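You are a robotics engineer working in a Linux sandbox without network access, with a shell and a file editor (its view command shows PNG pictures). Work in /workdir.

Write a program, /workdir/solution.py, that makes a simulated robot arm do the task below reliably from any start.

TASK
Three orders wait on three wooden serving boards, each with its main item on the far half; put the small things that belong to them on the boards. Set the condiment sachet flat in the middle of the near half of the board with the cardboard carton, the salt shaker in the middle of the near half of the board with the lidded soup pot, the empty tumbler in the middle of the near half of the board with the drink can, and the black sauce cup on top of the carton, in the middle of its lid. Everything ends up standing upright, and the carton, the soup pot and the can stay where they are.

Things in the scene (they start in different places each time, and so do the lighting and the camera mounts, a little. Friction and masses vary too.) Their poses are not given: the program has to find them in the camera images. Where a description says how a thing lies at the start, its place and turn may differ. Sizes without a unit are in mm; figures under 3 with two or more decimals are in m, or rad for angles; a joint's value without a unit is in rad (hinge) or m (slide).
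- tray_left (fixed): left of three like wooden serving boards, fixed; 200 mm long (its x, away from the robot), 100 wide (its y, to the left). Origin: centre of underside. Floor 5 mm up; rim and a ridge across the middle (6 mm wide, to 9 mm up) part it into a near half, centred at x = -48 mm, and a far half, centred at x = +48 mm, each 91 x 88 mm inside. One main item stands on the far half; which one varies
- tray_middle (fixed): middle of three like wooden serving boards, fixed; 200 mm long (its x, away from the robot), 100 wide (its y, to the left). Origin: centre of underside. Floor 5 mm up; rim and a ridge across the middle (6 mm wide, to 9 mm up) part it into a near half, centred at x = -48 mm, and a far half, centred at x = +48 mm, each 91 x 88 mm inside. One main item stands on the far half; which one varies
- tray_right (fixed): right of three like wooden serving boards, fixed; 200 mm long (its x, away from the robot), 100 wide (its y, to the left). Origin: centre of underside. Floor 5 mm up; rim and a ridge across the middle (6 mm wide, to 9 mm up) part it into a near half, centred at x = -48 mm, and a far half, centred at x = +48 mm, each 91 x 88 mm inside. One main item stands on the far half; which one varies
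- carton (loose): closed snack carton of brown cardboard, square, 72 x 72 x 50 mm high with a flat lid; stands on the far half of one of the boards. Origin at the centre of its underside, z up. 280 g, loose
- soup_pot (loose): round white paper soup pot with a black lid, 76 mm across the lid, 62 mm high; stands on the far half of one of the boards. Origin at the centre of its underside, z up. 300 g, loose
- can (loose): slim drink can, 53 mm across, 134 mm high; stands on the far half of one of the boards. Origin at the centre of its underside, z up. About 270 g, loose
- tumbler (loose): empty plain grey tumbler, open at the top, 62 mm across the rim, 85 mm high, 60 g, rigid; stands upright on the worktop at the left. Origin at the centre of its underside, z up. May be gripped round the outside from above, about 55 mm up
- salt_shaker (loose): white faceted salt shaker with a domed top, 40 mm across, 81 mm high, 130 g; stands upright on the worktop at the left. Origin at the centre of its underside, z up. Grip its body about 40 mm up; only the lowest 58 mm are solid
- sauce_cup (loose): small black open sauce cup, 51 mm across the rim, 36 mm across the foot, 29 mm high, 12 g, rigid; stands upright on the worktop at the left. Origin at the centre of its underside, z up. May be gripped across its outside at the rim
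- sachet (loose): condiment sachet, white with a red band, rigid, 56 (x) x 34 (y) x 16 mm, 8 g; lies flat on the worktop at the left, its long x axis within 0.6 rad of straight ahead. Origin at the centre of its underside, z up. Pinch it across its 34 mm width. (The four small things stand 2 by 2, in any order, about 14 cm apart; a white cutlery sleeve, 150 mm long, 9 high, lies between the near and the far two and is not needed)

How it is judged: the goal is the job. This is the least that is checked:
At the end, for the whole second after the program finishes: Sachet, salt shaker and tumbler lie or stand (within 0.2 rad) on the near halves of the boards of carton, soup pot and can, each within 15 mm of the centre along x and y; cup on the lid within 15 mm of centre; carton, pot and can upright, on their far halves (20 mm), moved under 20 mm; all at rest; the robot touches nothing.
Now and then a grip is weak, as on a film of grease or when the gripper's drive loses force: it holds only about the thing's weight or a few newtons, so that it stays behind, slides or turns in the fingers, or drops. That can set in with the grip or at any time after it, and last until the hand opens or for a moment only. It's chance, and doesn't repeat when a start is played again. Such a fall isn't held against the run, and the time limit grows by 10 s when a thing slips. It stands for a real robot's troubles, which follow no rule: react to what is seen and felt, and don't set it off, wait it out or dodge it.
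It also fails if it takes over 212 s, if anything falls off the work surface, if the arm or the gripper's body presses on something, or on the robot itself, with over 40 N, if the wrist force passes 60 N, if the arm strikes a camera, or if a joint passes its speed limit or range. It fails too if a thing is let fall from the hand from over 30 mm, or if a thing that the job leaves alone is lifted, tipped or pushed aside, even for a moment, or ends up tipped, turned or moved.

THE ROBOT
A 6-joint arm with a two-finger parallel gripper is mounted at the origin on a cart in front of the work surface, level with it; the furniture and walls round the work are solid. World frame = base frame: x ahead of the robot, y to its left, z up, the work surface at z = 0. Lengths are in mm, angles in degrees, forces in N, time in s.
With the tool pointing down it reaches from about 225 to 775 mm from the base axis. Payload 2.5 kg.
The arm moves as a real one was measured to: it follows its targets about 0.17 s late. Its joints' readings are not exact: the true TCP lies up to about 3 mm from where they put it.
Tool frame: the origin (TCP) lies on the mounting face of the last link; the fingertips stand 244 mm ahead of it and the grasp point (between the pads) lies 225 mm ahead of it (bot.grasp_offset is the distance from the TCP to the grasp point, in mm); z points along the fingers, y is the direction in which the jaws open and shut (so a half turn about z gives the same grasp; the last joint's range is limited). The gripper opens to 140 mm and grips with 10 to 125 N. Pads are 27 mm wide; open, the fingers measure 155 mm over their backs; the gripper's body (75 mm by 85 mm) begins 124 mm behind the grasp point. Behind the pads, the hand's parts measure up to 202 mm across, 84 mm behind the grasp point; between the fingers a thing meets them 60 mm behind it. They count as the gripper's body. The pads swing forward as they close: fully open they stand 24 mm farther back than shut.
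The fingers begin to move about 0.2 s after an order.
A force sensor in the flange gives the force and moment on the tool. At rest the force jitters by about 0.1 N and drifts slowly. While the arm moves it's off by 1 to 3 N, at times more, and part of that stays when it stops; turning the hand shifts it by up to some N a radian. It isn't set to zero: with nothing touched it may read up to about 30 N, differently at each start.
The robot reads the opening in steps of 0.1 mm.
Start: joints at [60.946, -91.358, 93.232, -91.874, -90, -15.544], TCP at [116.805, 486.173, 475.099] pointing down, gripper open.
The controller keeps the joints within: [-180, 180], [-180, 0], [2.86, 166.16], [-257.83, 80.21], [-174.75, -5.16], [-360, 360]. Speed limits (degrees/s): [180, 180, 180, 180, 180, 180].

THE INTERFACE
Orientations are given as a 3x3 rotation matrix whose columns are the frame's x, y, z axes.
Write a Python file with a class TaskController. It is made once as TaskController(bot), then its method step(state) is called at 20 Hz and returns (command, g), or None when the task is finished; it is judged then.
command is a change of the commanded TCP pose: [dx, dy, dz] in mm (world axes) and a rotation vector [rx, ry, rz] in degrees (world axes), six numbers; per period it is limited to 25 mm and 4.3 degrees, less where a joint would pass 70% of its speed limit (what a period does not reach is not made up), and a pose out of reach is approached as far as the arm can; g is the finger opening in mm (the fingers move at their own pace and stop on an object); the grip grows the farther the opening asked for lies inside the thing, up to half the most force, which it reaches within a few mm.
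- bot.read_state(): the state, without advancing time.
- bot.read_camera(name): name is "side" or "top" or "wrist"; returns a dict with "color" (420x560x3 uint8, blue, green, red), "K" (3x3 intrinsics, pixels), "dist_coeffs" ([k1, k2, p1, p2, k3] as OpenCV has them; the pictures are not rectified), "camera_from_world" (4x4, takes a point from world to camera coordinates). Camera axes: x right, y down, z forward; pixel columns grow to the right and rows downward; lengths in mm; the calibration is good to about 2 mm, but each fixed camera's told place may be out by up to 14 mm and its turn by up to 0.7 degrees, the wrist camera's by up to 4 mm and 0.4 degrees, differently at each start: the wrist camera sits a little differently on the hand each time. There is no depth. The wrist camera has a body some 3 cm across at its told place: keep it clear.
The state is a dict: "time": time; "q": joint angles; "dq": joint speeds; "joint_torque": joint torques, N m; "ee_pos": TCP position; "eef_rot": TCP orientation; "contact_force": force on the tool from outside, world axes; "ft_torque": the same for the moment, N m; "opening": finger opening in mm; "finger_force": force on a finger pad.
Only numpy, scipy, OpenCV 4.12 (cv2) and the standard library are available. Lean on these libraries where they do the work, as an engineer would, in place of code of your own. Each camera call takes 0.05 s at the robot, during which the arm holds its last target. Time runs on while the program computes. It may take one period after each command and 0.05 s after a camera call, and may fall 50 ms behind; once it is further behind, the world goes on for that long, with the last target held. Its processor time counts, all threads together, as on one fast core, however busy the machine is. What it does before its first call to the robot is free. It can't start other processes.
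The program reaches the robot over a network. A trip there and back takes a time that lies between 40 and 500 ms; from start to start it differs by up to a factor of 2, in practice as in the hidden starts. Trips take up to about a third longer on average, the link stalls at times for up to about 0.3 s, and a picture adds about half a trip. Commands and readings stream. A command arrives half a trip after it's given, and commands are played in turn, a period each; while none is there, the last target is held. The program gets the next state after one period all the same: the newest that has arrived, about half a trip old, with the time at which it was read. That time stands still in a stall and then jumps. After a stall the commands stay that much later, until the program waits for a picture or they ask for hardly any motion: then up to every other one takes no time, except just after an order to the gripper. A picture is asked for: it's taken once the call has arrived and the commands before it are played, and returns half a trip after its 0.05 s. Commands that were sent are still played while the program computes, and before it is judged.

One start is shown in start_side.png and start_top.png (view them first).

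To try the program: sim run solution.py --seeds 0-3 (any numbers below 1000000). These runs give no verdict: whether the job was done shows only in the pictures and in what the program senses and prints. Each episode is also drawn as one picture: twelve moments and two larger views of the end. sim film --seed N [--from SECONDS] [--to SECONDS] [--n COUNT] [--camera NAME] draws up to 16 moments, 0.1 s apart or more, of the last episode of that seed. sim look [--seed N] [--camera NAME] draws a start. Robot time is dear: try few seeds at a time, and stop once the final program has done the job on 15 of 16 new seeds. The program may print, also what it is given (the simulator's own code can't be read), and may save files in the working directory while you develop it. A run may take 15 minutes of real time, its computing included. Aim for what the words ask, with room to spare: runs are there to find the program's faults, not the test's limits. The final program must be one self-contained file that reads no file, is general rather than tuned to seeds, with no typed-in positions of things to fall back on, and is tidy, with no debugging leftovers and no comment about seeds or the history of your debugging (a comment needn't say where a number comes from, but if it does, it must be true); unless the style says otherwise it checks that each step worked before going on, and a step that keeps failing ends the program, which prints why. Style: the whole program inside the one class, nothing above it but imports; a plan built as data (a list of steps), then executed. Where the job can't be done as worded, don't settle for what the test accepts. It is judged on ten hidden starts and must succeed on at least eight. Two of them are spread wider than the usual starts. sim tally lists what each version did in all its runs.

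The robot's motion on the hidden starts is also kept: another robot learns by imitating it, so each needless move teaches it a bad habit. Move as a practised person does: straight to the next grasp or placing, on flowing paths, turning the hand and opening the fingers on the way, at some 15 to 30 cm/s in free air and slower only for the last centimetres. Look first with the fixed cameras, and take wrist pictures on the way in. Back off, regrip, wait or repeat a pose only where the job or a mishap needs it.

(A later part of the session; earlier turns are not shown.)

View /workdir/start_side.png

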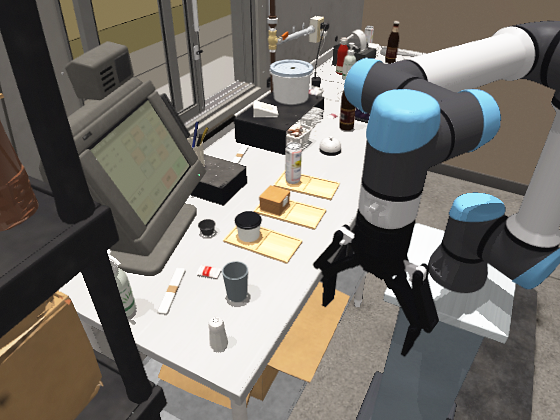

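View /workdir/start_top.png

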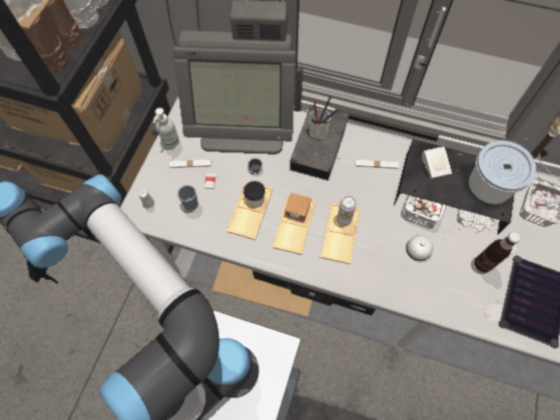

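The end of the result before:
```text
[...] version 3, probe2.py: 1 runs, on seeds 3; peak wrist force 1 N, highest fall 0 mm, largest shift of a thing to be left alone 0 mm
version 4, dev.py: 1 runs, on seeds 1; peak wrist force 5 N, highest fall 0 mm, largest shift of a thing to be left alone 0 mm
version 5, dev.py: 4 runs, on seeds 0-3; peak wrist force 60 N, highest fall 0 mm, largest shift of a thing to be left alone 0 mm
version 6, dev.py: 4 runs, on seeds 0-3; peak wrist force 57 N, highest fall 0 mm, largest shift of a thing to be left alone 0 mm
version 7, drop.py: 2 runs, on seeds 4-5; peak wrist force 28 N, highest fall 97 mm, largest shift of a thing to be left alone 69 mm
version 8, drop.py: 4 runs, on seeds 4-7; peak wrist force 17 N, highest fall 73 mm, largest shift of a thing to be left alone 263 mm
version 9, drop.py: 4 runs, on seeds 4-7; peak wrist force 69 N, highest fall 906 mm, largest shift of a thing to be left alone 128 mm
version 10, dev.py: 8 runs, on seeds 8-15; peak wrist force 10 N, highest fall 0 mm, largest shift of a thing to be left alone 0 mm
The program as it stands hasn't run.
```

```bash
cd /workdir && sed -n 520,860p solution.py
```

```bash
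cd /workdir && sed -n 860,1200p solution.py
```

View /workdir/pics/film_44_8.png

View /workdir/pics/film_44_15.png

```text
        return self.resample(np.c_[signs * (size_x / 2, size_y / 2) + (x, 0), np.full(4, float(z))], n)

    def solid(self, kind, n=32):
        """Points whose convex hull is the thing, in its own frame."""
        if kind in self.PROFILE:
            return np.vstack([self.ring(z, r, n) for z, r in self.PROFILE[kind]])
        return np.array(list(itertools.product((-.5, .5), (-.5, .5), (0, 1)))) * self.BOX[kind]

    def height(self, kind):
        return self.PROFILE[kind][-1][0] if kind in self.PROFILE else self.BOX[kind][2]

    @staticmethod
    def knuckle_z(opening):
        """Tool z of the joint that carries a pad; it swings on a 100 mm link, 79 mm behind the tip."""
        return 65 + np.sqrt(100 ** 2 - (opening / 2 - 5) ** 2)

    def finger_parts(self, opening):
        """The fingers' links as convex point sets in the tool frame."""
        h, z = opening / 2, self.knuckle_z(opening)
        sin, cos = (h - 5) / 100, (z - 65) / 100
        ey, ez = 30.6 + 18 * sin + 26 * cos, 65 + 18 * cos - 26 * sin
        links = [(13.5, [(h, z + 79), (h + 7.5, z + 79), (h + 15, z + 25), (h, z + 14)]),
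                 (13.5, [(h, z + 25), (h + 17, z + 25), (h + 31, z + 4), (h + 31, z - 6), (h, z)]),
                 (13.5, [(h + 31, z + 4), (h + 19, z), (ey - 8, ez), (ey + 4, ez)]),
                 (18.0, [(h + 1, z + 12), (h + 14, z + 8), (19, 71), (6, 71)])]
        return [np.array([(x, side * y, z) for x in (-half, half) for y, z in outline])
                for side in (-1, 1) for half, outline in links]

    # ------------------------------------------------------------------ vision

    def prepare(self, shot):
        K = np.asarray(shot["K"], float)
        image = cv2.undistort(shot["color"], K, np.asarray(shot["dist_coeffs"], float))
        return self.analyse(image, K @ shot["camera_from_world"][:3], np.linalg.inv(shot["camera_from_world"]))

    def halved(self, view):
        """The view at half the resolution, in which outlines match from farther off."""
        small = self.analyse(cv2.pyrDown(view["image"]), np.diag([0.5, 0.5, 1]) @ view["P"], view["camera"])
        return {**small, "open": cv2.erode(view["open"], np.ones((3, 3)))[::2, ::2].copy()}

    @staticmethod
    def analyse(image, projection, camera):
        """A view: a rectified picture with the maps that outlines are matched against.

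        The maps are logarithmic, so that the two colour maps hardly change in shadow; edges are
        scaled by the strongest one near them, so that a faint outline counts like a bold one.
        """
        b, g, r = cv2.split(cv2.GaussianBlur(cv2.log(image.astype(np.float32) + 20), (0, 0), 0.7))
        view = {"image": image, "P": projection, "camera": camera, "edges": {},
                "maps": {"light": (b + g + r) / 3, "yellow": (r + g) / 2 - b, "red": r - g}}
        for name, noise in (("light", 0.10), ("yellow", 0.15), ("red", 0.2)):
            gx, gy = (cv2.Sobel(view["maps"][name], cv2.CV_32F, *d) for d in ((1, 0), (0, 1)))
            scale = cv2.dilate(cv2.magnitude(gx, gy), np.ones((5, 5))) + noise
            view["edges"][name] = cv2.merge([gx / scale, gy / scale])
        light, yellow = view["edges"]["light"], view["edges"]["yellow"]
        stronger = cv2.magnitude(*cv2.split(yellow)) > np.maximum(cv2.magnitude(*cv2.split(light)), 0.5)
        view["edges"]["any"] = np.where(stronger[..., None], yellow, light)
        spots = cv2.morphologyEx(view["maps"]["light"], cv2.MORPH_BLACKHAT, np.ones((7, 7)))
        view["maps"]["spots"] = spots / (cv2.dilate(spots, np.ones((5, 5))) + 0.04)
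        view["open"] = np.zeros(image.shape[:2], np.float32)
        view["open"][4:-4, 4:-4] = 1
        return view

    @staticmethod
    def project(view, points):
        uvw = points @ view["P"][:, :3].T + view["P"][:, 3]
        return (uvw[..., :2] / np.maximum(uvw[..., 2:], 1.0)).astype(np.float32)

    @staticmethod
    def sample(image, uv):
        return cv2.remap(image, uv, None, cv2.INTER_LINEAR)

    def hidden(self, view, bodies, border, filled=True):
        """A copy of the view in which these convex point sets (or just their outlines) are ignored, with a border."""
        mask = view["open"].copy()
        for body in bodies:
            hull = cv2.convexHull(np.round(self.project(view, body)).astype(np.int32))
            if filled:
                cv2.fillConvexPoly(mask, hull, 0)
            cv2.polylines(mask, [hull], True, 0, 2 * border + 1)
        return {**view, "open": mask}

    def outline(self, view, T, body):
        """Points of a convex body, in its own frame, that make its silhouette when it stands at T."""
        uv = self.project(view, self.apply(T, body))
        hull = cv2.convexHull(uv, returnPoints=False)[:, 0]
        return self.resample(body[hull], 48, uv[hull])

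    def features(self, kind, view, T):
        """Closed loops to look for, in the thing's frame: (points, map, test, weight).

        Tests: 'higher' / 'lower' ask for an edge with the map higher / lower inside the loop,
        'edge' for either, 'holes' for the ring of seven holes in the shaker's top.
        """
        if kind == "board":
            # The near end, which nothing hides, gets as many points as a long side; the far end few.
            corners = np.array([(100, 50, 8), (-100, 50, 8), (-100, -50, 8), (100, -50, 8.0)])
            shares = np.array([(1, 0.1), (0, 0.5), (0, -0.5), (1, -0.1)])
            return [(self.resample(corners, 96, shares), "yellow", "higher", 1.0)]
        if kind == "sleeve":
            return [(self.rectangle(20, 150, 8, 50), "light", "higher", 1.0),
                    (self.rectangle(20, 18, 9, 16), "yellow", "higher", 1.0)]
        if kind == "sachet":
            return [(self.rectangle(16, 33, 13, 36, x=2.3), "red", "higher", 1.0),
                    (self.rectangle(55, 33, 9, 40), "light", "edge", 0.3)]
        if kind == "fingers":
            pads = self.finger_parts(self.state["opening"])[::4]
            return [(self.outline(view, T, pad), "light", "lower", 1.0) for pad in pads]
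        body = self.solid(kind)
        if kind == "shaker" and self.posture(T) == "inverted":      # it then rests on its shoulder
            body = body[body[:, 2] <= self.PROFILE[kind][1][0]]
        outline = self.outline(view, T, body)
        if kind == "carton":
            label = self.rectangle(28, 30, 0, 24, x=26)[:, ::-1] - (35.5, 0, 0)
            return [(outline * (0.98, 0.98, 1), "red", "higher", 1.0), (label, "yellow", "lower", 0.3),
                    (self.rectangle(71, 71, 50, 48), "light", "edge", 0.2)]
        loops = [(outline, "light", "lower", 1.0) if kind == "cup" else (outline, "any", "edge", 1.0)]
        to_camera = view["camera"][:3, 3] - T[:3, 3]
        top_shows = T[:3, 2] @ to_camera / np.linalg.norm(to_camera)
        close = np.linalg.norm(to_camera) < 520
        if top_shows > 0.45:
            loops.append({"tumbler": (self.ring(85, 28.2), "light", "lower", 1.0),
                          "cup": (self.ring(29, 25), "light", "lower", 1.0),
                          "shaker": (self.ring(72, 14.5), "light", "edge", 0.7),
                          "pot": (self.ring(61, 38), "light", "lower", 2.0),
                          "can": (self.ring(134, 24), "light", "edge", 1.0)}[kind])
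            if close and kind == "shaker":
                loops.append((self.ring(79.5, 5.7, 42), "spots", "holes", 1.0))
            if close and kind == "cup" and top_shows > 0.85:
                loops.append((self.ring(1.5, 17), "light", "higher", 0.7))
        elif top_shows < -0.7:
            loops.append((self.ring(0, self.PROFILE[kind][0][1] - 0.3), "light", "higher", 0.5))
        if kind == "shaker" and self.posture(T) == "lying":
            # Lying on one of its twelve facets, it shows the edges of those on top.
            up = np.arctan2(T[2, 1], T[2, 0])
            for half in (np.pi / 12, np.pi / 4):
                corners = np.array([(r * np.cos(up + side * half), r * np.sin(up + side * half), z)
                                    for z, r, side in ((0, 20, 1), (58, 14, 1), (58, 14, -1), (0, 20, -1))])
                loops.append((self.resample(corners, 28), "light", "edge", 0.4))
        return loops

    def facing(self, view, poses):
        """Round things' poses, each spun about its own axis until its x axis faces the camera."""
        poses = poses.copy()
        axis = poses[:, :3, 2]
        y = np.cross(axis, view["camera"][:3, 3] - poses[:, :3, 3] + 1e-6)
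        poses[:, :3, 1] = y / np.linalg.norm(y, axis=1, keepdims=True)
        poses[:, :3, 0] = np.cross(poses[:, :3, 1], axis)
        return poses

    def match(self, kind, view, poses):
        """How well the picture shows the thing at each of these similar poses: about 0 (not) to 1."""
        if kind in self.PROFILE:
            poses = self.facing(view, poses)
        loops = self.features(kind, view, poses[len(poses) // 2])
        PT = (view["P"] @ poses).astype(np.float32)
        total = np.zeros(len(poses))
        for points, name, test, weight in loops:
            uvw = (PT.reshape(-1, 4) @ np.c_[points, np.ones(len(points))].T.astype(np.float32)).reshape(len(poses), 3, -1)
            u, v = uvw[:, 0] / uvw[:, 2], uvw[:, 1] / uvw[:, 2]
            uv = cv2.merge([u, v])
            seen = self.sample(view["open"], uv)
            if test == "holes":
                spots = (self.sample(view["maps"][name], uv) * seen).reshape(len(poses), 7, -1)
                phases = spots.mean(axis=1)
                total += weight * (phases.max(axis=1) - phases.min(axis=1))
                continue
            tu, tv = np.roll(u, -1, 1) - np.roll(u, 1, 1), np.roll(v, -1, 1) - np.roll(v, 1, 1)
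            gu, gv = cv2.split(self.sample(view["edges"][name], uv))
            seen /= (cv2.magnitude(tu, tv) + 1e-6) * max(seen.mean(), 0.6)
            inward = (gv * tu - gu * tv) * np.sign(np.sum(u * tv - v * tu, axis=1, keepdims=True))
            across = {"higher": inward, "lower": -inward, "edge": np.abs(inward)}[test]
            if test != "edge":
                across = np.maximum(across, 0)
            total += weight * np.mean((across - 0.7 * np.abs(gu * tu + gv * tv)) * seen, axis=1)
        return total / sum(loop[3] for loop in loops)

    def fit(self, kind, view, T, freedoms, pivot=None):
        """Best pose near T and its match, by a grid search that narrows down.

        freedoms: (axis, span, step) with axis 0-2 a shift along, 3-5 a turn about, an axis of
        the frame `pivot` (default: the world's axes at the thing's origin).
        """
        pivot = self.pose(T[:3, 3]) if pivot is None else pivot
        local = np.linalg.inv(pivot) @ T
        axes = [f[0] for f in freedoms]
        steps = np.array([f[2] for f in freedoms], float)
        grids = [step * np.arange(-round(span / step), round(span / step) + 1) for _, span, step in freedoms]
        for _ in range(4):
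            motion = np.zeros((np.prod([len(g) for g in grids]), 6))
            motion[:, axes] = np.stack(np.meshgrid(*grids), axis=-1).reshape(len(motion), -1)
            moves = np.tile(np.eye(4), (len(motion), 1, 1))
            moves[:, :3, :3] = Rotation.from_rotvec(motion[:, 3:]).as_matrix()
            moves[:, :3, 3] = motion[:, :3]
            poses = pivot @ moves @ local
            scores = self.match(kind, view, poses)
            best = np.argmax(scores)
            steps /= 2
            grids = [centre + step * np.arange(-2, 3) for centre, step in zip(motion[best, axes], steps)]
        return poses[best], scores[best]

    def worktop_grid(self, step):
        (x0, x1), (y0, y1) = self.WORKTOP
        x, y = np.meshgrid(np.arange(x0, x1, step), np.arange(y0, y1, step), indexing="ij")
        return np.stack([x, y, np.zeros_like(x)], axis=-1).astype(float)

    def level(self, view, name, points):
        """A map's values at world points (n, m, 3), relative to the bare worktop's."""
        bare = np.median(self.sample(view["maps"][name], self.project(view, self.worktop_grid(25)[:12])))
        return self.sample(view["maps"][name] - bare, self.project(view, points))

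    def find_boards(self, top):
        """The three boards from left to right."""
        grid = self.worktop_grid(3)[:-20] + (0, 0, 8)
        wood = cv2.morphologyEx((self.level(top, "yellow", grid) > 0.17).astype(np.uint8),
                                cv2.MORPH_OPEN, np.ones((5, 5)))
        _, labels, stats, _ = cv2.connectedComponentsWithStats(wood)
        boards = []
        for label in 1 + np.flatnonzero(stats[1:, cv2.CC_STAT_AREA] * 9 > 6000):
            points = grid[labels == label]
            near_x = np.percentile(points[:, 0], 2)
            guess = self.pose((near_x + 96, points[points[:, 0] < near_x + 90, 1].mean(), 0))
            boards.append(self.fit("board", top, guess, [(0, 16, 4), (1, 24, 4), (5, 0.42, 0.06)]))
        boards = [T for T, score in sorted(boards, key=lambda b: -b[1])[:3] if score > 0.25]
        if len(boards) < 3:
            raise self.Failure(f"the top camera shows {len(boards)} boards instead of 3")
        return sorted(boards, key=lambda T: -T[1, 3])

    def find_mains(self, top, boards):
        """Which board (by index) each main item stands on, from the colour of its lid."""
        merit = np.zeros((3, 3))
        for j, board in enumerate(boards):
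            lid = {kind: self.apply(board, self.ring(self.height(kind), 14) + (self.BOARD_HALF, 0, 5))[None]
                   for kind in self.MAINS}
            merit[:, j] = (2 * self.level(top, "red", lid["carton"]).mean(),
                           -self.level(top, "light", lid["pot"]).mean(),
                           self.level(top, "light", lid["can"]).mean() - self.level(top, "yellow", lid["can"]).mean())
        return dict(zip(self.MAINS, linear_sum_assignment(merit, maximize=True)[1]))

    def shifted(self, view, offset):
        """The view with its camera moved, so that everything it shows moves by the offset."""
        return {**view, "P": view["P"] @ self.pose(-offset), "camera": self.pose(offset) @ view["camera"]}

    def aligned(self, top, side):
        """The two fixed views, each moved half way so that they agree on the boards' place."""
        grid = self.worktop_grid(2)[:-30] + (0, 0, 6)
        plans = [np.clip(self.level(v, "yellow", grid), 0.08, 0.25) + np.clip(self.level(v, "red", grid), 0.3, 0.6)
                 for v in (top, side)]
        reach = 20
        agreement = cv2.matchTemplate(np.pad(plans[1], reach, "edge"), plans[0], cv2.TM_CCOEFF)
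        row, column = np.unravel_index(np.argmax(agreement), agreement.shape)
        half = np.array([row - reach, column - reach, 0.0])
        return self.shifted(top, half), self.shifted(side, -half)

    def search(self, kind, views, grid, allowed, attitudes):
        """The thing's best pose on a 3 mm grid of spots.

        The views are matched one by one and may disagree on its place by about a centimetre.
        """
        slack = cv2.getStructuringElement(cv2.MORPH_ELLIPSE, (7, 7))
        near = cv2.dilate(allowed.astype(np.uint8), slack) > 0
        best, best_score = None, -np.inf
        for attitude in attitudes:
            poses = np.tile(attitude, (near.sum(), 1, 1))
            poses[:, :3, 3] += grid[near]
            total = np.zeros(near.shape, np.float32)
            for view in views:
                scores = np.zeros_like(total)
                scores[near] = self.match(kind, view, poses)
                total += cv2.dilate(scores, slack) + 0.1 * scores
            if total[allowed].max() > best_score:
                best, best_score = poses[allowed[near]][np.argmax(total[allowed])], total[allowed].max()
        fits = [self.fit(kind, view, best, self.resting_freedoms(kind, best, 10, 0.15)) for view in views]
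        T = max(fits, key=lambda f: f[1])[0].copy()
        T[:3, 3] = np.average([f[0][:3, 3] for f in fits], axis=0, weights=[max(f[1], 0.01) ** 2 for f in fits])
        return T

    def search_fallen(self, kind, view, spots):
        """The best pose and match of a thing that may stand or lie any way on one of these spots."""
        coarse, candidates = self.halved(view), []
        spots = spots + (0, 0, 1) * self.surface_height(spots)[:, None]
        tiles = (spots[:, :2] // 120) @ (100, 1)
        for attitude, tile in itertools.product(self.resting_attitudes(kind), np.unique(tiles)):
            poses = np.tile(attitude, (np.count_nonzero(tiles == tile), 1, 1))
            poses[:, :3, 3] += spots[tiles == tile] - attitude[:3, 2] * (1, 1, 0) * self.height(kind) / 2
            scores = self.match(kind, coarse, poses)
            candidates.append((scores.max(), poses[np.argmax(scores)]))
        candidates.sort(key=lambda candidate: -candidate[0])
        bare = self.bare_worktop(view)
        likely = itertools.islice((T for _, T in candidates if self.colour_fits(kind, view, T, bare)), 16)
        fits = [self.fit(kind, view, T, self.resting_freedoms(kind, T, 5, 0.15)) for T in likely]
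        for T, _ in sorted(fits, key=lambda fit: -fit[1])[:6]:
            if self.posture(T) == "lying":      # one end may be propped up on a board's rim
                for propped in (T @ self.pose(pitch=-0.09), self.pose((0, 0, 7)) @ T @ self.pose(pitch=0.09)):
                    T2, score = self.fit(kind, view, propped, self.resting_freedoms(kind, T, 7, 0.1))
                    fits.append((T2, score - 0.05))
        return max(fits, key=lambda fit: fit[1], default=(None, 0.0))

    def bare_worktop(self, view):
        """The light and yellow levels of the sunlit worktop in a wrist picture."""
        uv = self.project(view, self.worktop_grid(15))
        shown = self.sample(view["open"], uv) > 0.5
        return [np.percentile(self.sample(view["maps"][name], uv)[shown], share) if shown.any() else 0.0
                for name, share in (("light", 75), ("yellow", 30))]

    def colour_fits(self, kind, view, T, bare):
        """Whether the inside of a round thing's outline is free of wood, and dark unless it is the shaker."""
        if kind not in self.PROFILE:
            return True
        body = self.solid(kind, 12)
        uv = self.project(view, self.apply(T, 0.35 * body.mean(axis=0) + 0.65 * body))[None]
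        light, yellow = (self.sample(view["maps"][name], uv) - level for name, level in zip(("light", "yellow"), bare))
        return np.mean(yellow > 0.14) < 0.2 and (kind == "shaker" or np.median(light) < -0.18)

    def lying_pose(self, kind, yaw):
        """A round thing on its side at the origin, its top towards `yaw`."""
        (_, foot), (z, radius) = self.PROFILE[kind][:2]
        taper = np.arctan2(radius - foot, z)
        return self.pose((0, 0, foot * np.cos(taper)), yaw, np.pi / 2 - taper)

    def resting_attitudes(self, kind):
        """Poses at the origin in which the thing can come to rest on a flat surface."""
        yaws = np.radians(np.arange(0, 360, 12))
        if kind not in self.PROFILE:
            return [self.pose(yaw=yaw) for yaw in yaws]
        inverted = self.pose((0, 0, self.PROFILE[kind][1][0]), 0, np.pi)
        return [np.eye(4), inverted, *(self.lying_pose(kind, yaw) for yaw in yaws)]

    def resting_freedoms(self, kind, T, span, turn):
        """How a thing lying like this can move on a flat surface."""
        if kind in self.PROFILE and self.posture(T) != "lying":
            return [(0, span, 1.5), (1, span, 1.5)]
        return [(0, span, 1.8), (1, span, 1.8), (5, turn, 0.05)]

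    def find_small_things(self, top, side, left_board):
        """Poses of the four small things and the sleeve on the worktop left of the boards."""
        grid = self.worktop_grid(3)
        on_board = self.apply(np.linalg.inv(left_board), grid)
        free = (on_board[..., 1] > 55) | ((on_board[..., 0] > 110) & (on_board[..., 1] > -40))
        free &= self.distance(grid + (0, 0, 10), self.furniture) > 10
        free &= np.linalg.norm(grid, axis=-1) < self.REACH + 25
```

```text
        free &= np.linalg.norm(grid, axis=-1) < self.REACH + 25
        free[:6] = free[:, -8:] = False

        def at(name, z):
            return self.level(top, name, grid + (0, 0, z))
        likely = {"sachet": at("red", 12) > 0.6 * at("red", 12)[free].max(),
                  "tumbler": at("light", 60) < -0.25, "cup": at("light", 25) < -0.35,
                  "sleeve": (at("yellow", 9) > 0.12) & (at("light", 9) > -0.5),
                  "shaker": (at("light", 76) > -0.3) & (at("light", 76) > at("light", 25) + 0.03)}
        found = {}
        turns = [self.pose(yaw=yaw) for yaw in np.arange(-0.75, 0.8, 0.15)]
        for kind, allowed in likely.items():
            if not (allowed & free).any():
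                raise self.Failure(f"the fixed cameras do not show the {kind}")
            attitudes = [np.eye(4)] if kind in self.PROFILE else turns
            found[kind] = self.search(kind, (top, side), grid, allowed & free, attitudes)
            free &= self.distance(grid + (0, 0, 4), [self.body(kind, found[kind])]) > 12
        return found

    # ------------------------------------------------------------------ clearance

    def body(self, kind, T):
        """A thing as an obstacle: (frame at its centre, inverted; half sizes; radius added in x and y)."""
        h = self.height(kind) / 2
        if kind in self.PROFILE:
            size = (0, 0, h), max(r for _, r in self.PROFILE[kind])
        else:
            size = np.array(self.BOX[kind]) / 2, 0.0
        return (np.linalg.inv(T @ self.pose((0, 0, h))), *size)

    def distance(self, points, obstacles):
        """Signed distance from each point (..., 3) to the nearest obstacle."""
        flat = points.reshape(-1, 3).T.astype(np.float32)
        nearest = np.full(flat.shape[1], np.inf, np.float32)
        for inverse, half, radius in obstacles:
            M = inverse.astype(np.float32)
            x, y, z = np.abs(M[:3, :3] @ flat + M[:3, 3:]) - np.float32(half)[:, None]
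            r = np.sqrt(np.maximum(x, 0) ** 2 + np.maximum(y, 0) ** 2) + np.minimum(np.maximum(x, y), 0) - radius
            d = np.sqrt(np.maximum(r, 0) ** 2 + np.maximum(z, 0) ** 2) + np.minimum(np.maximum(r, z), 0)
            np.minimum(nearest, d, out=nearest)
        return nearest.reshape(points.shape[:-1])

    def obstacles(self, ignore=(), boards=True):
        return self.furniture + [self.body(name.split()[0], T) for name, T in self.scene.items()
                                 if name not in ignore and (boards or not name.startswith("board"))]

    def hand_points(self, opening):
        """Points on the surface of fingers, gripper body and wrist camera, in the tool frame."""
        parts = self.finger_parts(opening)
        return np.vstack([self.resample(face, 8) for part in parts for face in np.split(part, 2)]
                         + [pad[:2] * (x, 1, 1) for pad in parts[::4] for x in (-1, 0, 1)]
                         + [self.rectangle(75, 85, z, 12) for z in (0, 50, 101)]
                         + [self.ring(z, 18, 6) + self.mount[:3, 3] for z in (-15, 15)])

    def load_points(self):
        """Points on the surface of the held thing, in the tool frame."""
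        if self.held is None:
            return np.empty((0, 3))
        thing, grip = self.held
        if thing in self.PROFILE:
            return self.apply(grip, self.solid(thing, 12))
        return self.apply(grip, np.vstack([self.rectangle(*self.BOX[thing][:2], z, 16) for z in (0, self.height(thing))]))

    def clearance(self, hands, opening, obstacles, in_flight=False):
        """For each hand pose, its least distance to an obstacle; in flight the load and the worktop count too."""
        points = self.hand_points(opening)
        points = self.apply(hands, np.vstack([points, self.load_points()]) if in_flight else points)
        room = np.minimum(self.distance(points, obstacles).min(axis=1),
                          self.distance(self.arm(hands)[1], obstacles).min(axis=1) - 60)
        return np.minimum(room, points[..., 2].min(axis=1)) if in_flight else room

    def arm(self, hands):
        """For tool poses: joint angles, centres of the three wrist housings, and whether the arm gets there."""
        upper, fore = 425.0, 392.2
        x, y, z, p = (hands[:, :3, i] for i in range(4))
        wrist3 = p - 99.6 * z
        q1 = np.arctan2(wrist3[:, 1], wrist3[:, 0]) - np.arcsin(np.clip(133.3 / np.hypot(*wrist3[:, :2].T), -1, 1))
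        out = np.stack([np.cos(q1), np.sin(q1), 0 * q1], axis=1)
        left = np.cross((0, 0, 1), out)
        link = np.cross(z, left)
        link /= np.linalg.norm(link, axis=1, keepdims=True)
        wrist2 = wrist3 - 99.7 * link
        a, b = np.vecdot(wrist2, out), wrist2[:, 2] - 162.5
        bend = (a ** 2 + b ** 2 - upper ** 2 - fore ** 2) / (2 * upper * fore)
        q3 = np.arccos(np.clip(bend, -1, 1))
        q2 = -np.arctan2(b, a) - np.arctan2(fore * np.sin(q3), upper + fore * np.cos(q3))
        q4 = -np.pi / 2 - np.arctan2(link[:, 2], np.vecdot(link, out)) - q2 - q3
        q5 = -np.arccos(np.vecdot(z, left))
        q6 = np.arctan2(-np.vecdot(y, link), np.vecdot(x, link))
        reachable = (bend < 0.96) & (q3 < 2.6) & (a > 150) & (np.abs(q5 + np.pi / 2) < 1.15) & (q4 > -3.6) & (q4 < -0.3)
        housings = np.stack([wrist3, wrist2, wrist2 - 133.3 * left], axis=1)
        return np.stack([q1, q2, q3, q4, q5, q6], axis=1), housings, reachable

    # ------------------------------------------------------------------ choosing hand poses

    def hand_at(self, point, yaw, lean):
        """The hand with its grasp point here, its camera side towards `yaw`, leaning to that side."""
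        return self.pose(point, yaw, lean) @ np.diag([1.0, -1, -1, 1]) @ self.pose((0, 0, -self.bot.grasp_offset))

    def grasp_point(self, hand):
        return hand[..., :3, 3] + self.bot.grasp_offset * hand[..., :3, 2]

    @staticmethod
    def attitude(hands):
        """Yaw, lean and roll; the yaw is taken in the one turn that keeps the last joint within its range."""
        angles = Rotation.from_matrix(hands[..., :3, :3] * (1, -1, -1)).as_euler("ZYX")
        angles[..., 0] = (angles[..., 0] + 1.3) % (2 * np.pi) - 1.3
        return angles

    def effort(self, hands, opening, obstacles, preferred):
        """For each hand pose: how much room it and the way down to it lack, and that plus its turn from `preferred`."""
        column = np.concatenate([self.pose((0, 0, z)) @ hands for z in (0, 35, 80)])
        room = self.clearance(column, opening, obstacles).reshape(3, -1).min(axis=0)
        reachable = self.arm(column)[2].reshape(3, -1).all(axis=0)
        # Room below 15 mm counts, and below 5 mm four times over.
        lack = np.maximum(15 - room, 0) + 3 * np.maximum(5 - room, 0) + 100 * ~reachable
        return lack, lack + 4 * np.linalg.norm(self.attitude(hands) - self.attitude(preferred), axis=1)

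    def choose_grasp(self, thing, near=None, ignore=()):
        """(hand pose, opening, lack of room) for the roomiest grasp that needs least turning."""
        T, wide, narrow = self.scene[thing], self.GRIP[thing].wide, self.GRIP[thing].wide - 7
        point = T[:3, 3] + self.GRIP[thing].height * T[:3, 2]
        square = self.yaw_of(self.seat(thing)) + np.pi
        posture = self.posture(T)
        # Options are (yaws, lean, opening, extra height, price).
        if posture == "lying":
            # The hand leans towards the thing's top, so that it need not lie flat once the thing is upright.
            along = np.arctan2(T[1, 2], T[0, 2])
            leans = ((0, 0), (-0.4, 2), (0.4, 2), (-0.8, 4)) if thing in self.awkward else ((0.75, 0), (0.5, 3), (0.25, 8))
            options = [([along + np.pi * flip], lean * (-1) ** flip, opening, extra, price + surcharge)
                       for opening, extra, surcharge in ((wide, 0, 0), (narrow, 0, 3), (narrow, 7, 12))
                       for lean, price in leans for flip in (0, 1)]
        elif posture == "inverted":
            point[2] = T[2, 3] - 0.4 * self.height(thing)
            yaws = np.radians(np.arange(0, 360, 15))
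            options = [(yaws, lean, opening, extra, price + surcharge)
                       for opening, extra, surcharge in ((wide, 0, 0), (narrow, 0, 3), (narrow, 6, 12))
                       for lean, price in ((0.9, 0), (-0.9, 0), (0.7, 5), (-0.7, 5))]
        else:
            yaws = square + np.radians(np.arange(-80, 81, 10)) if thing in self.PROFILE else self.yaw_of(T) + np.array([np.pi, 0])
            options = [(yaws, 0, wide, 0, 0), (yaws, 0, narrow, 0, 3), (yaws, 0.25, wide, 0, 4), (yaws, -0.25, wide, 0, 4),
                       (yaws, 0.45, narrow, 0, 9), (yaws, -0.45, narrow, 0, 9), (yaws, 0, narrow, 7, 12)]
        preferred = self.hand_at(point, square, 0) if near is None else near
        obstacles, best = self.obstacles([thing, *ignore]), None
        floor = self.surface_height(point[None])[0]
        for yaws, lean, opening, extra, price in options:
            if best and best[0] < price:
                continue
            tip = self.apply(self.hand_at(point, 0, lean), self.hand_points(self.GRIP[thing].shut))[:, 2].min()
            hands = np.array([self.hand_at(point + (0, 0, max(floor + 4 - tip, 0) + extra), yaw, lean) for yaw in yaws])
            lack, cost = self.effort(hands, opening, obstacles, preferred)
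            i = np.argmin(cost)
            if posture != "upright":
                goals = self.beds(thing, point) if thing in self.awkward else self.seats(thing)
                _, later_lack, later_cost = self.releases(thing, self.gripped(hands[i], T), goals, hands[i])
                lack, cost = lack + later_lack.min(), cost + later_cost.min()
            if best is None or cost[i] + price < best[0]:
                best = cost[i] + price, hands[i], opening, lack[i]
        return best[1:]

    def releases(self, thing, grip, goals, near):
        """Hand poses that have the thing, so gripped, just above each goal pose, with their efforts."""
        goals = np.array(goals)
        hands = self.pose((0, 0, self.RELEASE_GAP)) @ goals @ np.linalg.inv(grip)
        tips = self.apply(hands, self.hand_points(self.GRIP[thing].shut))[..., 2].min(axis=1)
        hands[:, 2, 3] += np.clip(self.surface_height(goals[:, :3, 3]) + 2 - tips, 0, 20)
        obstacles = self.obstacles([thing, self.support(thing)], boards=False)
        lack, cost = self.effort(hands, self.GRIP[thing].wide, obstacles, near)
        too_flat = 1000 * (hands[:, 2, 2] > -0.2)
        return hands, lack + too_flat, cost + too_flat

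    def choose_release(self, thing, goals, near=None):
        if near is None:
            near = self.hand_at((0, 0, 0), self.yaw_of(self.seat(thing)) + np.pi, 0)
        hands, lack, cost = self.releases(thing, self.held[1], goals, near)
        if lack[np.argmin(cost)] > self.NO_ROOM:
            raise self.Failure("there is no room to set it down")
        return hands[np.argmin(cost)]

    def hover(self, hand, rise, opening):
        """The pose at least `rise` above `hand` that is well clear of everything."""
        hands = np.array([self.pose((0, 0, rise + extra)) @ hand for extra in range(0, 61, 15)])
        room = self.clearance(hands, opening, self.obstacles(), in_flight=True)
        return hands[np.argmax(np.minimum(room, self.free_air()) - 100 * ~self.arm(hands)[2])]

    def lookout(self, spot):
        """A pose from which the wrist camera overlooks the surroundings of this spot."""
        hands = np.array([self.hand_at((spot[0] + ahead, spot[1] * inward, 200), np.pi, 0)
                          for ahead in (40, 0, -40, -80, -120) for inward in (1, 0.8)])
        room = self.clearance(hands, 110, self.obstacles())
        return hands[np.argmax(np.minimum(room, 30) - 100 * ~self.arm(hands)[2])]

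    def free_air(self):
        """The clearance to keep; more while only the fixed cameras have seen the scene."""
        return self.CLEARANCE if self.seen_from else 2 * self.CLEARANCE

    # ------------------------------------------------------------------ moving

    def path_through(self, controls, goal, turn_from=0.0, n=120):
        """Hand poses along a spline of the grasp point, turning to the goal's attitude on the way."""
        knots = np.r_[0, 0, 0, np.linspace(0, 1, len(controls) - 2), 1, 1, 1]
        points = BSpline(knots, np.array(controls), 3)(np.linspace(0, 1, n))
        along = np.r_[0, np.cumsum(np.linalg.norm(np.diff(points, axis=0), axis=1))]
        share = np.clip((along - turn_from) / max(along[-1] - turn_from, 1e-6), 0, 1)[:, None]
        first, last = self.attitude(self.hand), self.attitude(goal)
        angles = first + (last - first) * (share + share ** 2 * (3 - 2 * share)) / 2
        hands = np.tile(np.eye(4), (n, 1, 1))
        hands[:, :3, :3] = Rotation.from_euler("ZYX", angles).as_matrix() * (1, -1, -1)
        hands[:, :3, 3] = points - self.bot.grasp_offset * hands[:, :3, 2]
        return hands, along

    def arches(self, a, b, lift):
        """Spline control points from a, first straight up by `lift`, to b: higher and wider ways, shortest first."""
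        up, across = np.array([0, 0, 1.0]), (b - a) * (1, 1, 0)
        span = np.linalg.norm(across) + 1e-6
        if span < 5 and b[2] > a[2]:
            return [np.linspace(a, b, 4)]
        corner, sideways = across * min(0.3, 80 / span), np.cross(up, across) / span
        routes = []
        for extra, bulge in itertools.product(range(0, 201, 20), (0, -60, 60, -120, 120) if span > 150 else (0,)):
            if lift:
                rise = max(lift + 25, min(b[2] - a[2], max(60, b[2] - a[2] - 60))) + extra
                over_a, over_b = a + rise * up, b + max(a[2] + rise - b[2], 0) * up
            else:
                over_a, over_b = a + extra * up, b + (extra + np.clip(0.4 * (a[2] - b[2]), 0, 40)) * up
            slope = 0.3 * (over_b[2] - over_a[2]) * up
            routes.append([a, a + lift / 2 * up, a + lift * up, over_a, over_a + corner + slope + bulge * sideways,
                           over_b - corner + bulge * sideways, over_b, b])
        return sorted(routes, key=lambda route: np.linalg.norm(np.diff(route, axis=0), axis=1).sum())

    def travel(self, goal, opening):
        """Moves to the goal on the shortest arch that keeps clear of everything, setting the fingers on the way."""
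        a, b, obstacles = self.grasp_point(self.hand), self.grasp_point(goal), self.obstacles()
        if np.abs(goal - self.hand).max() < 1e-3:
            return
        rises = np.arange(0, 121, 10)
        column = np.array([self.pose((0, 0, rise)) @ self.hand for rise in rises])
        room = self.clearance(column, self.opening, obstacles, in_flight=True)
        lift = rises[np.argmax(room >= min(room.max() - 1, 9 if self.held else 14))]
        best_margin, best = -np.inf, None
        for controls in self.arches(a, b, lift):
            hands, along = self.path_through(controls, goal, lift)
            joints, _, reachable = self.arm(hands)
            last_joint = np.radians(self.state["q"][5]) + np.unwrap(joints[:, 5]) - joints[0, 5]
            if not reachable.all() or np.abs(last_joint).max() > 6.2:
                continue
            probe = np.searchsorted(along, np.linspace(min(lift, along[-1]), along[-1], int(along[-1] / 20) + 3) - 1e-6)
            room = self.clearance(hands[probe], max(opening, self.opening), obstacles, in_flight=True)
            # Near either end, no more room is asked for than that end allows.
            wanted = np.minimum(room[0] + 0.2 * (along[probe] - lift), room[-1] + 0.2 * (along[-1] - along[probe]))
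            margin = (room - np.minimum(wanted, self.free_air())).min()
            if self.held and self.grasp_point(hands)[:, 0].min() < min(a[0], b[0], self.WORKTOP[0][0] + 70) - 5:
                margin -= 10    # a load is kept well over the worktop
            if margin > best_margin and room.min() > min(room[0] - 1, 3):
                best_margin, best = margin, hands
            if best_margin > -2:
                break
        if best is None:
            raise self.Failure("there is no free way for the hand")
        yield from self.follow(best, opening, opening_after=lift + 15)

    def descend(self, goal):
        """Comes down on the goal, lining up during the first part and slowing for the last."""
        a, b = self.grasp_point(self.hand), self.grasp_point(goal)
        above = [b + (0, 0, share * (a[2] - b[2])) for share in (0.85, 0.6, 0.3)]
        yield from self.follow(self.path_through([a, *above, b], goal)[0], self.opening, gently=True)

    def feel_down(self, depth):
        """Lowers the held thing until it touches, never commanding far beyond where the arm is known to be."""
        yield from self.hold(6)
        lowest, forces = self.hand[2, 3] - depth, []
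        for _ in range(400):
            self.check_held()
            forces.append(self.state["contact_force"][2])
            if np.mean(forces[-2:]) - np.median(forces) > self.TOUCH_FORCE:
                yield self.command(self.pose((0, 0, max(self.state["ee_pos"][2] - self.hand[2, 3], 0))) @ self.hand)
                return
            if self.state["ee_pos"][2] < lowest + 0.5:
                return
            z = np.clip(max(self.state["ee_pos"][2] - 1.5, lowest), self.hand[2, 3] - 0.3, self.hand[2, 3])
            yield self.command(self.pose((0, 0, z - self.hand[2, 3])) @ self.hand)

    def timed(self, hands, gently):
        """One pose per period along a path, and the way covered, within the limits on speeds and acceleration."""
        moves = np.diff(self.grasp_point(hands), axis=0)
        rotations = Rotation.from_matrix(hands[:, :3, :3])
        joints = np.abs(np.diff(np.unwrap(self.arm(hands)[0], axis=0), axis=0)).max(axis=1)
        ds = 1e-6 + np.max([np.linalg.norm(moves, axis=1), np.linalg.norm(np.diff(hands[:, :3, 3], axis=0), axis=1),
                            (rotations[1:] * rotations[:-1].inv()).magnitude() * self.SPEED / self.TURN_RATE,
                            joints * self.SPEED / self.JOINT_RATE], axis=0)
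        s = np.r_[0, np.cumsum(ds)]
        bending = np.linalg.norm(np.diff(moves / ds[:, None], axis=0), axis=1) / ((ds[1:] + ds[:-1]) / 2 + 0.05)
        cap = np.r_[0, np.minimum(self.SPEED, np.sqrt(1.5 * self.ACCELERATION / (bending + 1e-6))), 0]
        if gently:
            cap = np.minimum(cap, 25 + 4.5 * (s[-1] - s))
        speed = np.sqrt(np.min(cap ** 2 + 2 * self.ACCELERATION * np.abs(s[:, None] - s), axis=1))
        t = np.r_[0, np.cumsum(2 * ds / (speed[1:] + speed[:-1]))]
        times = np.linspace(0, t[-1], int(t[-1] / self.PERIOD) + 2)[1:]
        poses = np.tile(np.eye(4), (len(times), 1, 1))
        poses[:, :3, :3] = Slerp(t, rotations)(times).as_matrix()
        poses[:, :3, 3] = np.stack([np.interp(times, t, c) for c in hands[:, :3, 3].T], axis=1)
        return poses, np.interp(times, t, s)

    def follow(self, hands, opening, opening_after=0.0, gently=False):
        """Streams a path, watching the wrist force and the grip."""
        poses, covered = self.timed(hands, gently)
        resting_force, last_move = self.state["contact_force"], np.zeros(3)
        for pose, way in zip(poses, covered):
            if np.linalg.norm(self.state["contact_force"] - resting_force) > self.BUMP_FORCE:
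                yield from self.back_off()
                raise self.Failure("the hand ran into something")
            try:
                self.check_held()
            except self.Failure:
                for share in (0.8, 0.6, 0.4, 0.2):
                    yield self.command(self.pose(share * last_move) @ self.hand)
                raise
            if way >= min(opening_after, covered[-1]):
                self.opening = opening
            last_move = pose[:3, 3] - self.hand[:3, 3]
            yield self.command(pose)

    def back_off(self):
        """Takes back what was commanded beyond a contact."""
        goal = self.pose((0, 0, 5)) @ self.measured_hand()
        hands, _ = self.path_through(np.linspace(self.grasp_point(self.hand), self.grasp_point(goal), 4), goal)
        for pose in self.timed(hands, gently=False)[0]:
            yield self.command(pose)
        yield from self.hold(12)

    def command(self, pose):
        turn = Rotation.from_matrix(pose[:3, :3] @ self.hand[:3, :3].T).as_rotvec(degrees=True)
        move, self.hand = pose[:3, 3] - self.hand[:3, 3], pose
        return np.r_[move, turn], self.opening

    def hold(self, periods):
        for _ in range(periods):
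            yield np.zeros(6), self.opening
```

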